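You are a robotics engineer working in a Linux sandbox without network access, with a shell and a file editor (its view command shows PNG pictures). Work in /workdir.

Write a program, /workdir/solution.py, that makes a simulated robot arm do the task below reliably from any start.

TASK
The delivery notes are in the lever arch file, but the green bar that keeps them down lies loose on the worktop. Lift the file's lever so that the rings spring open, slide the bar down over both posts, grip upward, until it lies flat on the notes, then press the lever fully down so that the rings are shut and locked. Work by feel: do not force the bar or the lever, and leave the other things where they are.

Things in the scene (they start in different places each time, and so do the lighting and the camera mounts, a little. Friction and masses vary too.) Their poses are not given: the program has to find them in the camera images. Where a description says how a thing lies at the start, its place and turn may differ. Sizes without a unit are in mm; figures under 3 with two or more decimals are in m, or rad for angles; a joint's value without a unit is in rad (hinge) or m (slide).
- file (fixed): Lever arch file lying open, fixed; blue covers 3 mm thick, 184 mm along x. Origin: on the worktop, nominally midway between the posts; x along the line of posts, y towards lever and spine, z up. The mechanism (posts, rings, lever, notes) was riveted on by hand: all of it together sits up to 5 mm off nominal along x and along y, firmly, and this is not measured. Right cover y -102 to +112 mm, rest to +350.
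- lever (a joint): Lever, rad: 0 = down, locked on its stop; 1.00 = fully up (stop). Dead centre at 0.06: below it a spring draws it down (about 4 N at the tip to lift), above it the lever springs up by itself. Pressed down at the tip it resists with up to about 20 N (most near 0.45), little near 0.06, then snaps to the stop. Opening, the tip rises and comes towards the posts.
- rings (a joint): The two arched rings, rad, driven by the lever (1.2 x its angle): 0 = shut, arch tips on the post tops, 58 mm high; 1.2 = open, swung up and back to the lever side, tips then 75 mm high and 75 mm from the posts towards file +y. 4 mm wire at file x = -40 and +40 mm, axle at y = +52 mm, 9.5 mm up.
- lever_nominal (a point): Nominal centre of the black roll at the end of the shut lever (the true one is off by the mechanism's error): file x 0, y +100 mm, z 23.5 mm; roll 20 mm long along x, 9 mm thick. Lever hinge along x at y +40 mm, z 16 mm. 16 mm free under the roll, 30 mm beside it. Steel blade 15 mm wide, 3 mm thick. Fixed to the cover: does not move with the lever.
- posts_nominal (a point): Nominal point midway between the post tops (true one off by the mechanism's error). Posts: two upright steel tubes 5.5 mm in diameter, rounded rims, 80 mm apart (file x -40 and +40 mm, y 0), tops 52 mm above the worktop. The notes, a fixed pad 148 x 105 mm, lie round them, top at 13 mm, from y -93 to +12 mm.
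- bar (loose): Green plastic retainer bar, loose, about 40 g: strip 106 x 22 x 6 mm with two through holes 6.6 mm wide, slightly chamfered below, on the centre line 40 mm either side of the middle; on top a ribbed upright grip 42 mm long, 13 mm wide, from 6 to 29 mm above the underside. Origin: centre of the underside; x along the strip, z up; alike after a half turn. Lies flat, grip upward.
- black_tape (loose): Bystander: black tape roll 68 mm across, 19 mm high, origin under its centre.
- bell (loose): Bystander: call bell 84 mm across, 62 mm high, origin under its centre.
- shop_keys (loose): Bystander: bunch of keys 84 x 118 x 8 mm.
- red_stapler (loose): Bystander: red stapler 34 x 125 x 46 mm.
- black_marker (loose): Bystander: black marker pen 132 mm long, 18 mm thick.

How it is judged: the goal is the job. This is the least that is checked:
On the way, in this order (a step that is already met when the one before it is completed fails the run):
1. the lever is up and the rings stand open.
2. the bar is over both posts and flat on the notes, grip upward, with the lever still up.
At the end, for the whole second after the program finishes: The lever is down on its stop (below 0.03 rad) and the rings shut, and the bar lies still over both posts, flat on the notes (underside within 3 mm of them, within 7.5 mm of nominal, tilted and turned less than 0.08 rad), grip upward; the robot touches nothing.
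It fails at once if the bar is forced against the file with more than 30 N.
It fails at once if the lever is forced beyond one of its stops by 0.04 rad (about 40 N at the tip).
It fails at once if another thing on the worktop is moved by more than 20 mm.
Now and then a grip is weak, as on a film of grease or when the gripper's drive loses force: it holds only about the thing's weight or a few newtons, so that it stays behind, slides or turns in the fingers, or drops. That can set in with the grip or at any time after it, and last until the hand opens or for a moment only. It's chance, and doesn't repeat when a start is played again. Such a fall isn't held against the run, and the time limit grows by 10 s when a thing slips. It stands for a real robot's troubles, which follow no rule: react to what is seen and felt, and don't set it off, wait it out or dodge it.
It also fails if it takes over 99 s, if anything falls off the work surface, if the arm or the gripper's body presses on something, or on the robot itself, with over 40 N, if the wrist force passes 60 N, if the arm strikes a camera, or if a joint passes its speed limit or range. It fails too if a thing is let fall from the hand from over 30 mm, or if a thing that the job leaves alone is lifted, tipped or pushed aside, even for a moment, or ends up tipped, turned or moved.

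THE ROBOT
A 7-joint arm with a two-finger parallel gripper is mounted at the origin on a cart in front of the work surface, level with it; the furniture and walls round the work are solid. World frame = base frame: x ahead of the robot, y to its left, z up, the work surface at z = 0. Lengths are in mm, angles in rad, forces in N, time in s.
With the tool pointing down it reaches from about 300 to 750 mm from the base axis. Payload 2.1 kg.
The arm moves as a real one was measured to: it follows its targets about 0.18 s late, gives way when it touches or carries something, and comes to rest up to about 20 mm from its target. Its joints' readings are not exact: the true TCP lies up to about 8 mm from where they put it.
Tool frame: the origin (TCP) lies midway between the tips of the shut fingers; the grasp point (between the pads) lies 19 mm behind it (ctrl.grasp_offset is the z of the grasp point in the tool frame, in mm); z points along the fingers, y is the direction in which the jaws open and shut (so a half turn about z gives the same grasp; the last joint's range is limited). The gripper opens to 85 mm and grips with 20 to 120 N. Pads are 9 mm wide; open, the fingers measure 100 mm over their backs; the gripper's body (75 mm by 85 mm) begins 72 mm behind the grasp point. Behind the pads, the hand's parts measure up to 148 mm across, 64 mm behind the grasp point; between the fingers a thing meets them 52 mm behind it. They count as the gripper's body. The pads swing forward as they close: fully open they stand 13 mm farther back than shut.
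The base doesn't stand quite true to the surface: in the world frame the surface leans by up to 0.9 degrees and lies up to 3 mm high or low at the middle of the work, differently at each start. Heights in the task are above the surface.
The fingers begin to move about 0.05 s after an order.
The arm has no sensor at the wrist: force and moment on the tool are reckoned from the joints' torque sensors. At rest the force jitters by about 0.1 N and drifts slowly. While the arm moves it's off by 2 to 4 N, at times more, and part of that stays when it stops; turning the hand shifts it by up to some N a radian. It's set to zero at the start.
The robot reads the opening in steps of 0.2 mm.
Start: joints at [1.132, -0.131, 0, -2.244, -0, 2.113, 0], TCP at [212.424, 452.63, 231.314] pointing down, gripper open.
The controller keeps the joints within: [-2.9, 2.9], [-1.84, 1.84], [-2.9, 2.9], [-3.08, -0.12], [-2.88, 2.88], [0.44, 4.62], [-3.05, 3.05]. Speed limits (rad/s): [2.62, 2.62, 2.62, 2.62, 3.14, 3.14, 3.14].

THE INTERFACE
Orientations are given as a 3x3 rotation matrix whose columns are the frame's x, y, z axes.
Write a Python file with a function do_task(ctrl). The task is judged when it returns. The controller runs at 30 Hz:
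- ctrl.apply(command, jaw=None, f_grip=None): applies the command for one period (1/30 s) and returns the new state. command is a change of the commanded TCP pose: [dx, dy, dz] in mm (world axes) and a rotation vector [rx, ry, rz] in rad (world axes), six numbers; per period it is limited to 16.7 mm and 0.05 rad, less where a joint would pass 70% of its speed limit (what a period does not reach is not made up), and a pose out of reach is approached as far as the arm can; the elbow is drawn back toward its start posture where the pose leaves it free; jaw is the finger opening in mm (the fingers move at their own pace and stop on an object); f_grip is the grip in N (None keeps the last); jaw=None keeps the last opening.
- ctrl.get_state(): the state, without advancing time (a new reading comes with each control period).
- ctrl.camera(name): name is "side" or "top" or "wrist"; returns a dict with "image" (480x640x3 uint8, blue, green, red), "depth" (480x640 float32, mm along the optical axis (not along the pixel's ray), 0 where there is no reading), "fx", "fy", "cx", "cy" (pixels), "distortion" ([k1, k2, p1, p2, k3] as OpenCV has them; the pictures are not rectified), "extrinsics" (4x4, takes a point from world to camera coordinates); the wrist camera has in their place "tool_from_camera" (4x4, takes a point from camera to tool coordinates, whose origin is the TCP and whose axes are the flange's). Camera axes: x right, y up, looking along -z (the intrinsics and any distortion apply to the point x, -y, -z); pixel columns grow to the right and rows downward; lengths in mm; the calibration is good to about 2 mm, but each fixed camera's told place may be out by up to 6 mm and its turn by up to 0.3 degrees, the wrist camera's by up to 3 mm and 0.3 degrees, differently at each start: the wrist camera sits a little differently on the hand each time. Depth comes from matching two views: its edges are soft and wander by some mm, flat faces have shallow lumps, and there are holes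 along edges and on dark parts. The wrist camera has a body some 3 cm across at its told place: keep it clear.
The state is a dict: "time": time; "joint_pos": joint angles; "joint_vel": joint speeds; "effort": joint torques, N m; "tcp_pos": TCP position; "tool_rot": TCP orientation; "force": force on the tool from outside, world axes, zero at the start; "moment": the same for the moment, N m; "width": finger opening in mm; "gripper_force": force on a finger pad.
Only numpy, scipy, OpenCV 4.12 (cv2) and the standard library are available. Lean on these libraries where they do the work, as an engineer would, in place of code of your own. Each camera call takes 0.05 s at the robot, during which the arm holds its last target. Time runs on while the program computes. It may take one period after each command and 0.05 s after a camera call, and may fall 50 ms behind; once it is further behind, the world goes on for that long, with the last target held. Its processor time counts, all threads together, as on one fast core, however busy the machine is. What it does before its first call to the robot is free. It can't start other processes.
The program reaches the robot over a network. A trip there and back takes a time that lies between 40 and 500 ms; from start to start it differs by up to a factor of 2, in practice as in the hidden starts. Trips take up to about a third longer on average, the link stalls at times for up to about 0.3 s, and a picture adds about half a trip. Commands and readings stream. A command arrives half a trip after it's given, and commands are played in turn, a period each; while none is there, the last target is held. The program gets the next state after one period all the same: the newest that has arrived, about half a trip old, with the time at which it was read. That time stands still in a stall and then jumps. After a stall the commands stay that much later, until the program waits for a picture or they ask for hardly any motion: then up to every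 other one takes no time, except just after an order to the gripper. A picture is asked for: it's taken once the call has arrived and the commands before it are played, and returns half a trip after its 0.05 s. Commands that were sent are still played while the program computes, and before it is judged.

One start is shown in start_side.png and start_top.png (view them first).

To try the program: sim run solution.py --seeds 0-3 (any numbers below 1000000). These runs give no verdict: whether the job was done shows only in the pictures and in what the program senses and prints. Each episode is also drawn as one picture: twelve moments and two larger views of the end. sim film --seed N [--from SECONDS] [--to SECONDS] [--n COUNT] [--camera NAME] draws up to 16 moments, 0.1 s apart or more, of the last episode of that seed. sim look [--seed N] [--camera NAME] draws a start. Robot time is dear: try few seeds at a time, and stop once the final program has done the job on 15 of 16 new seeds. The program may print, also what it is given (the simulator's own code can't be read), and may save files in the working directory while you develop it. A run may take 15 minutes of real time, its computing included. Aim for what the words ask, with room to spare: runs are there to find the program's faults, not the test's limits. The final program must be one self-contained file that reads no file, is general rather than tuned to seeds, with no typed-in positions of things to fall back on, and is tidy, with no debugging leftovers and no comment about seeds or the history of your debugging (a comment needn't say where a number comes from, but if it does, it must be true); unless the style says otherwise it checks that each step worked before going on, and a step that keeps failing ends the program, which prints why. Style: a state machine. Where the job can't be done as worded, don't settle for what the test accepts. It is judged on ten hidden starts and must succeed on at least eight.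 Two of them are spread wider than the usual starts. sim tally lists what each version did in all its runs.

View /workdir/start_side.png

View /workdir/start_top.png

```bash
cd /workdir; ls -la; sim --help; sim run --help; sim film --help; sim look --help; nproc; python3 -V
```

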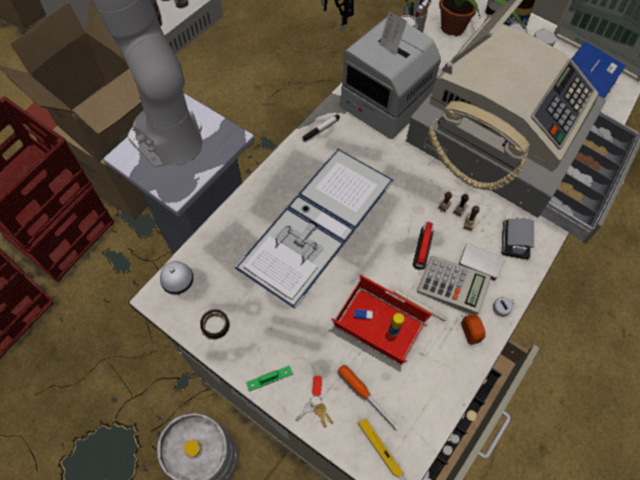

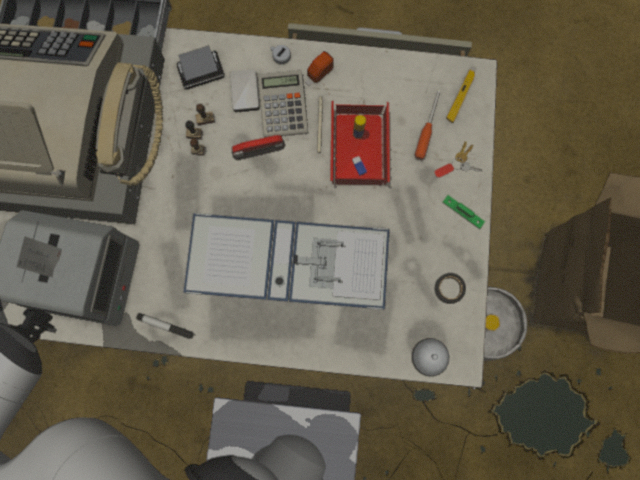

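```text
total 1000
drwxr-xr-x  3 agent agent   4096 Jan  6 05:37 .
drwxr-xr-x 23 root  root    4096 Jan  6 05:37 ..
drwxr-xr-x  2 agent agent   4096 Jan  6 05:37 pics
-rw-r--r--  1 agent agent 516469 Jan  1  1970 start_side.png
-rw-r--r--  1 agent agent 490865 Jan  1  1970 start_top.png
usage: sim [-h] {run,look,film,tally} ...

positional arguments:
  {run,look,film,tally}

options:
  -h, --help            show this help message and exit
usage: sim run [-h] [--seeds SEEDS] [--film] program

positional arguments:
  program

options:
  -h, --help     show this help message and exit
  --seeds SEEDS
  --film
usage: sim film [-h] [--seed SEED] [--from START] [--to STOP] [--n N]
                [--camera CAMERA]

options:
  -h, --help       show this help message and exit
  --seed SEED
  --from START
  --to STOP
  --n N
  --camera CAMERA
usage: sim look [-h] [--seed SEED] [--camera CAMERA]

options:
  -h, --help       show this help message and exit
  --seed SEED
  --camera CAMERA
4
Python 3.13.15
```

```bash
cd /workdir; for s in 1 2 3 4 5 6; do sim look --seed $s --camera top; done; sim look --seed 1 --camera wrist; ls pics; python3 -c "import cv2,scipy,numpy;print(cv2.__version__,scipy.__version__,numpy.__version__)"; python3 -c "import matplotlib"
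```

```text
picture: /workdir/pics/look_1.png
picture: /workdir/pics/look_2.png
picture: /workdir/pics/look_3.png
picture: /workdir/pics/look_4.png
picture: /workdir/pics/look_5.png
picture: /workdir/pics/look_6.png
picture: /workdir/pics/look_7.png
look_1.png
look_2.png
look_3.png
look_4.png
look_5.png
look_6.png
look_7.png
4.12.0 1.16.1 2.3.5
Traceback (most recent call last):
  File "<string>", line 1, in <module>
    import matplotlib
ModuleNotFoundError: No module named 'matplotlib'
```

```bash
cd /workdir; python3 -c "
import cv2,numpy as np
im=[cv2.imread(f'pics/look_{i}.png') for i in range(1,7)]
print(im[0].shape)
cv2.imwrite('m.png',np.vstack([np.hstack(im[:3]),np.hstack(im[3:])]))"
```

View /workdir/m.png

View /workdir/pics/look_7.png

```text
(480, 640, 3)
```

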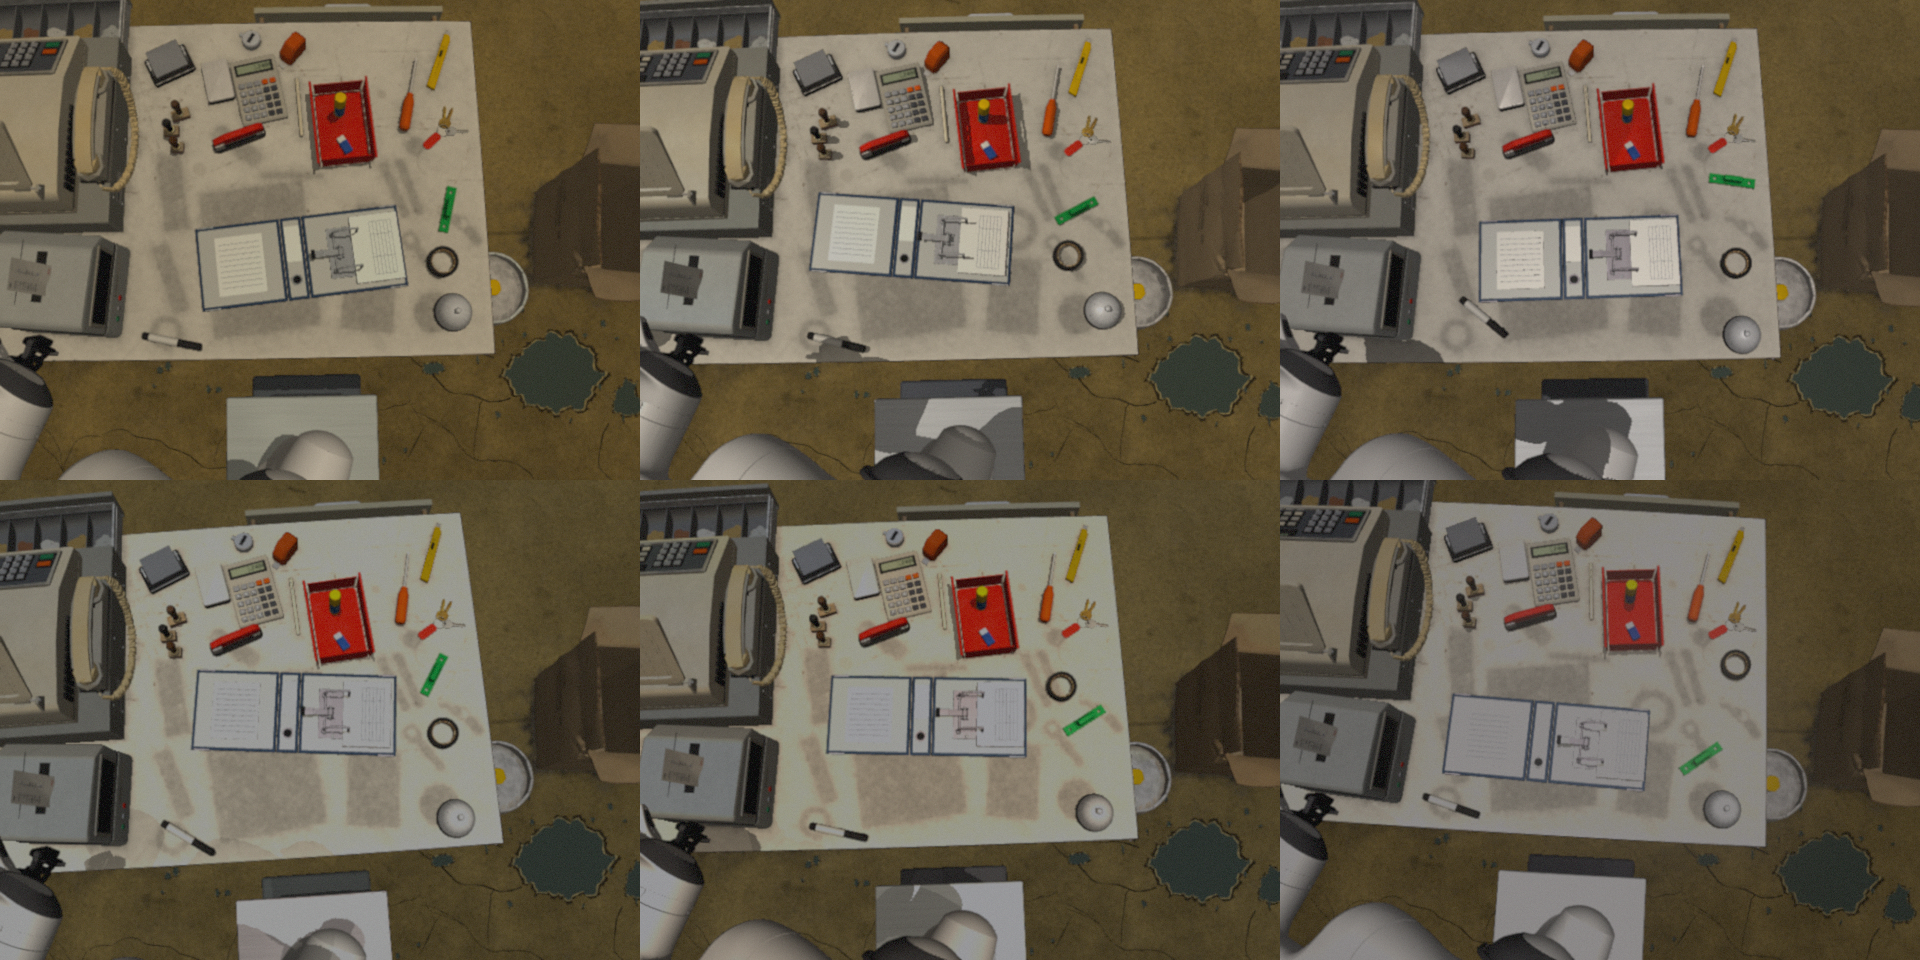

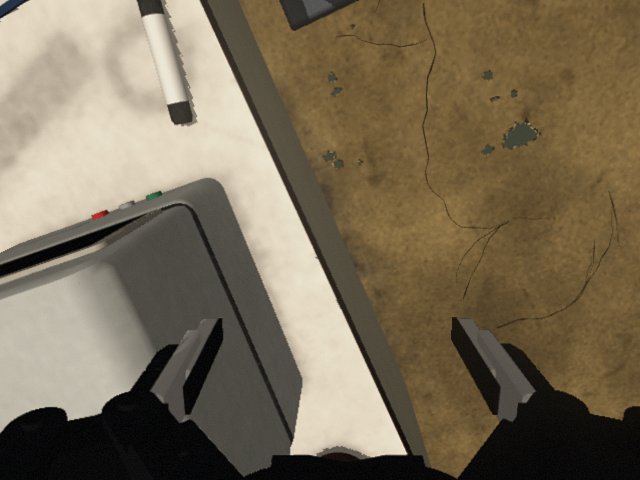

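```bash
cd /workdir; mkdir -p d; cat > p0.py <<'E'
import pickle,numpy as np,time
def do_task(ctrl):
    s=ctrl.get_state(); print(s)
    d={n:ctrl.camera(n) for n in('top','side','wrist')}
    d['s']=s
    for n in('top','side','wrist'):
        print(n,{k:v for k,v in d[n].items() if k not in('image','depth')})
    print(ctrl.grasp_offset, ctrl.get_state()['time'])
    pickle.dump(d,open('d/start_%d.pkl'%(time.time()*1000),'wb'))
E
sim run p0.py --seeds 0-3; ls d
```

```text
seed 0: ran (1.95 s)
  peaks (forces smoothed over 0.04 s; joint_speed as a share of its limit): {'wrist_N': 0.04, 'joint_speed': 0.0}
  printed:
    {'time': 0.0, 'joint_pos': array([ 1.13198875e+00, -1.28204107e-01,  2.18034782e-05, -2.24405993e+00,
            1.52300741e-08,  2.11250263e+00,  2.16830732e-05]), 'joint_vel': array([-3.14161543e-03, -1.46486475e-03, -2.44571112e-03, -3.24475408e-06,
            1.73501478e-03,  4.45898268e-03,  1.61355508e-04]), 'effort': array([-1.31142600e-01, -2.70901284e+01, -2.28139366e-01,  2.34018395e+01,
            6.79942807e-01,  2.46948055e+00,  2.55171690e-02]), 'tcp_pos': array([212.22981946, 452.22735498, 229.68848206]), 'tool_rot': array([[ 4.24857992e-01,  9.05258893e-01, -1.42205655e-03],
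           [ 9.05253800e-01, -4.24860372e-01, -3.03670744e-03],
           [-3.35318190e-03,  2.84732846e-06, -9.99994378e-01]]), 'force': array([0., 0., 0.]), 'moment': array([-0.00186936, -0.00120917, -0.00281181]), 'gripper_force': 0.0, 'width': 85.47}
    top {'fx': 618.3111952024917, 'fy': 618.3111952024917, 'cx': 319.4105892868763, 'cy': 235.90615682980308, 'distortion': array([-0.08702449,  0.        ,  0.        ,  0.        ,  0.        ]), 'extrinsics': array([[-4.34011239e-03, -9.99964258e-01, -7.25580529e-03,
            -1.84072051e+01],
           [ 9.77852197e-01, -5.76223436e-03,  2.09217297e-01,
            -5.15711941e+02],
           [-2.09251629e-01, -6.18707856e-03,  9.77842255e-01,
            -1.27113348e+03],
           [ 0.00000000e+00,  0.00000000e+00,  0.00000000e+00,
             1.00000000e+00]])}
    side {'fx': 552.4993155743847, 'fy': 552.4993155743847, 'cx': 316.97617015340194, 'cy': 238.59963772051344, 'distortion': array([-0.1705804,  0.       ,  0.       ,  0.       ,  0.       ]), 'extrinsics': array([[ 7.79828020e-01,  6.25970946e-01, -5.35111777e-03,
            -3.52000046e+02],
           [-5.49160027e-01,  6.88191043e-01,  4.74148029e-01,
             2.70892782e+02],
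           [ 3.00485481e-01, -3.66815298e-01,  8.80428880e-01,
            -1.53014543e+03],
           [ 0.00000000e+00,  0.00000000e+00,  0.00000000e+00,
             1.00000000e+00]])}
    wrist {'fx': 462.609127542071, 'fy': 462.609127542071, 'cx': 325.10147716626403, 'cy': 240.36752014725747, 'distortion': array([0.02488947, 0.        , 0.        , 0.        , 0.        ]), 'tool_from_camera': array([[-3.02445684e-04, -9.61824756e-01, -2.73665941e-01,
            -7.76824266e+01],
           [-9.99999917e-01,  2.16464216e-04,  3.44379780e-04,
             6.25627528e+00],
           [-2.71994115e-04,  2.73666022e-01, -9.61824742e-01,
            -1.71805059e+02],
           [ 0.00000000e+00,  0.00000000e+00,  0.00000000e+00,
             1.00000000e+00]])}
    -18.700000000000003 0.6
seed 1: ran (1.79 s)
  peaks (forces smoothed over 0.04 s; joint_speed as a share of its limit): {'wrist_N': 0.05, 'joint_speed': 0.0}
  printed:
    {'time': 0.0, 'joint_pos': array([ 1.13200256e+00, -1.28192285e-01,  2.76271968e-06, -2.24406816e+00,
            3.72143969e-06,  2.11253750e+00, -5.67115180e-06]), 'joint_vel': array([-0.00254015, -0.00042329,  0.00290935,  0.00299125,  0.00188196,
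            0.0023727 ,  0.00140031]), 'effort': array([-3.24831309e-01, -2.66949973e+01, -4.36623022e-01,  2.35449926e+01,
            7.09704955e-01,  2.51028706e+00,  2.45448310e-02]), 'tcp_pos': array([212.23359511, 452.23185221, 229.68183601]), 'tool_rot': array([[ 4.24839573e-01,  9.05267540e-01, -1.42085848e-03],
           [ 9.05262499e-01, -4.24841949e-01, -3.02090975e-03],
           [-3.33837182e-03, -2.84789343e-06, -9.99994428e-01]]), 'force': array([0., 0., 0.]), 'moment': array([ 0.00277472, -0.00634844,  0.00187825]), 'gripper_force': 0.0, 'width': 85.47}
    top {'fx': 618.3111952024917, 'fy': 618.3111952024917, 'cx': 319.4105892868763, 'cy': 235.90615682980308, 'distortion': array([-0.08702449,  0.        ,  0.        ,  0.        ,  0.        ]), 'extrinsics': array([[-1.89422840e-02, -9.99811297e-01,  4.30813218e-03,
            -2.85297167e+01],
           [ 9.84688426e-01, -1.79085919e-02,  1.73401226e-01,
            -4.84427975e+02],
           [-1.73291353e-01,  7.52678318e-03,  9.84841842e-01,
            -1.28175591e+03],
           [ 0.00000000e+00,  0.00000000e+00,  0.00000000e+00,
             1.00000000e+00]])}
    side {'fx': 552.4993155743847, 'fy': 552.4993155743847, 'cx': 316.97617015340194, 'cy': 238.59963772051344, 'distortion': array([-0.1705804,  0.       ,  0.       ,  0.       ,  0.       ]), 'extrinsics': array([[ 7.53817426e-01,  6.56875606e-01, -1.65446734e-02,
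            -3.34040191e+02],
           [-5.76691326e-01,  6.73448171e-01,  4.62487486e-01,
             3.00348838e+02],
           [ 3.14938728e-01, -3.39089957e-01,  8.86471432e-01,
            -1.55808277e+03],
           [ 0.00000000e+00,  0.00000000e+00,  0.00000000e+00,
             1.00000000e+00]])}
    wrist {'fx': 462.609127542071, 'fy': 462.609127542071, 'cx': 325.10147716626403, 'cy': 240.36752014725747, 'distortion': array([0.02488947, 0.        , 0.        , 0.        , 0.        ]), 'tool_from_camera': array([[-3.02445684e-04, -9.61824756e-01, -2.73665941e-01,
            -7.76823055e+01],
           [-9.99999917e-01,  2.16464216e-04,  3.44379780e-04,
             6.25512940e+00],
           [-2.71994115e-04,  2.73666022e-01, -9.61824742e-01,
            -1.71804915e+02],
           [ 0.00000000e+00,  0.00000000e+00,  0.00000000e+00,
             1.00000000e+00]])}
    -18.700000000000003 0.4583
seed 2: ran (1.76 s)
  peaks (forces smoothed over 0.04 s; joint_speed as a share of its limit): {'wrist_N': 0.03, 'joint_speed': 0.0}
  printed:
    {'time': 0.0, 'joint_pos': array([ 1.13202096e+00, -1.28191154e-01,  1.16417320e-05, -2.24406288e+00,
           -1.09928715e-05,  2.11255020e+00,  3.24510393e-06]), 'joint_vel': array([ 0.0018716 ,  0.00098087,  0.00180439, -0.00251569,  0.00135564,
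            0.00090653,  0.00032909]), 'effort': array([-8.30703138e-02, -2.71704262e+01, -2.04936739e-01,  2.33764378e+01,
            6.88105052e-01,  2.46493305e+00, -8.17913588e-03]), 'tcp_pos': array([212.22671725, 452.24163509, 229.68479578]), 'tool_rot': array([[ 4.24816169e-01,  9.05278554e-01, -1.40117583e-03],
           [ 9.05273544e-01, -4.24818479e-01, -3.01152932e-03],
           [-3.32151829e-03,  1.08989364e-05, -9.99994484e-01]]), 'force': array([0., 0., 0.]), 'moment': array([ 0.0006988 ,  0.00364571, -0.00198559]), 'gripper_force': 0.0, 'width': 85.47}
    top {'fx': 618.3111952024917, 'fy': 618.3111952024917, 'cx': 319.4105892868763, 'cy': 235.90615682980308, 'distortion': array([-0.08702449,  0.        ,  0.        ,  0.        ,  0.        ]), 'extrinsics': array([[-2.44597008e-02, -9.99533456e-01, -1.82918724e-02,
            -1.99681256e+01],
           [ 9.78026114e-01, -2.77148436e-02,  2.06632061e-01,
            -5.00121570e+02],
           [-2.07042614e-01, -1.28357705e-02,  9.78247719e-01,
            -1.29607399e+03],
           [ 0.00000000e+00,  0.00000000e+00,  0.00000000e+00,
             1.00000000e+00]])}
    side {'fx': 552.4993155743847, 'fy': 552.4993155743847, 'cx': 316.97617015340194, 'cy': 238.59963772051344, 'distortion': array([-0.1705804,  0.       ,  0.       ,  0.       ,  0.       ]), 'extrinsics': array([[ 7.90881385e-01,  6.11955492e-01,  4.13644880e-03,
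            -3.94183699e+02],
           [-5.37787932e-01,  6.91771012e-01,  4.81909750e-01,
             2.58144581e+02],
           [ 2.92045842e-01, -3.83357983e-01,  8.76211095e-01,
            -1.54618143e+03],
           [ 0.00000000e+00,  0.00000000e+00,  0.00000000e+00,
             1.00000000e+00]])}
    wrist {'fx': 462.609127542071, 'fy': 462.609127542071, 'cx': 325.10147716626403, 'cy': 240.36752014725747, 'distortion': array([0.02488947, 0.        , 0.        , 0.        , 0.        ]), 'tool_from_camera': array([[-3.02445684e-04, -9.61824756e-01, -2.73665941e-01,
            -7.76830343e+01],
           [-9.99999917e-01,  2.16464216e-04,  3.44379780e-04,
             6.25402195e+00],
           [-2.71994115e-04,  2.73666022e-01, -9.61824742e-01,
            -1.71804623e+02],
           [ 0.00000000e+00,  0.00000000e+00,  0.00000000e+00,
             1.00000000e+00]])}
    -18.700000000000003 0.425
seed 3: ran (1.82 s)
  peaks (forces smoothed over 0.04 s; joint_speed as a share of its limit): {'wrist_N': 0.04, 'joint_speed': 0.0}
  printed:
    {'time': 0.0, 'joint_pos': array([ 1.13200753e+00, -1.28193188e-01, -2.26083491e-06, -2.24406398e+00,
            2.25963007e-05,  2.11253120e+00,  7.82844451e-06]), 'joint_vel': array([ 0.00028882,  0.00148458, -0.0007619 , -0.00178434, -0.00018424,
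           -0.00152741,  0.00020608]), 'effort': array([  0.3100156 , -27.14747394,   0.21520259,  23.34935441,
             0.69452364,   2.4828835 ,   0.03123569]), 'tcp_pos': array([212.2299445 , 452.23356184, 229.6836548 ]), 'tool_rot': array([[ 4.24860610e-01,  9.05257642e-01, -1.43659815e-03],
           [ 9.05252622e-01, -4.24863038e-01, -3.01487002e-03],
           [-3.33959158e-03, -1.95847277e-05, -9.99994423e-01]]), 'force': array([0., 0., 0.]), 'moment': array([-0.0018467 , -0.00256725, -0.00392576]), 'gripper_force': 0.0, 'width': 85.47}
    top {'fx': 618.3111952024917, 'fy': 618.3111952024917, 'cx': 319.4105892868763, 'cy': 235.90615682980308, 'distortion': array([-0.08702449,  0.        ,  0.        ,  0.        ,  0.        ]), 'extrinsics': array([[-1.21640426e-02, -9.99878935e-01, -9.70311402e-03,
            -2.66272768e+01],
           [ 9.78274159e-01, -1.39085251e-02,  2.06848308e-01,
            -4.96161661e+02],
           [-2.06958222e-01, -6.97619408e-03,  9.78324909e-01,
            -1.28623604e+03],
           [ 0.00000000e+00,  0.00000000e+00,  0.00000000e+00,
             1.00000000e+00]])}
    side {'fx': 552.4993155743847, 'fy': 552.4993155743847, 'cx': 316.97617015340194, 'cy': 238.59963772051344, 'distortion': array([-0.1705804,  0.       ,  0.       ,  0.       ,  0.       ]), 'extrinsics': array([[ 7.84515619e-01,  6.19624657e-01,  2.45056579e-02,
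            -3.82727985e+02],
           [-5.60012144e-01,  6.90960585e-01,  4.57121284e-01,
             2.82350339e+02],
           [ 2.66311175e-01, -3.72342253e-01,  8.89066704e-01,
            -1.52302928e+03],
           [ 0.00000000e+00,  0.00000000e+00,  0.00000000e+00,
             1.00000000e+00]])}
    wrist {'fx': 462.609127542071, 'fy': 462.609127542071, 'cx': 325.10147716626403, 'cy': 240.36752014725747, 'distortion': array([0.02488947, 0.        , 0.        , 0.        , 0.        ]), 'tool_from_camera': array([[-3.02445684e-04, -9.61824756e-01, -2.73665941e-01,
            -7.76823351e+01],
           [-9.99999917e-01,  2.16464216e-04,  3.44379780e-04,
             6.25564527e+00],
           [-2.71994115e-04,  2.73666022e-01, -9.61824742e-01,
            -1.71804984e+02],
           [ 0.00000000e+00,  0.00000000e+00,  0.00000000e+00,
             1.00000000e+00]])}
    -18.700000000000003 0.475
4 run
start_1799213906417.pkl
start_1799213906437.pkl
start_1799213906557.pkl
start_1799213907318.pkl
```

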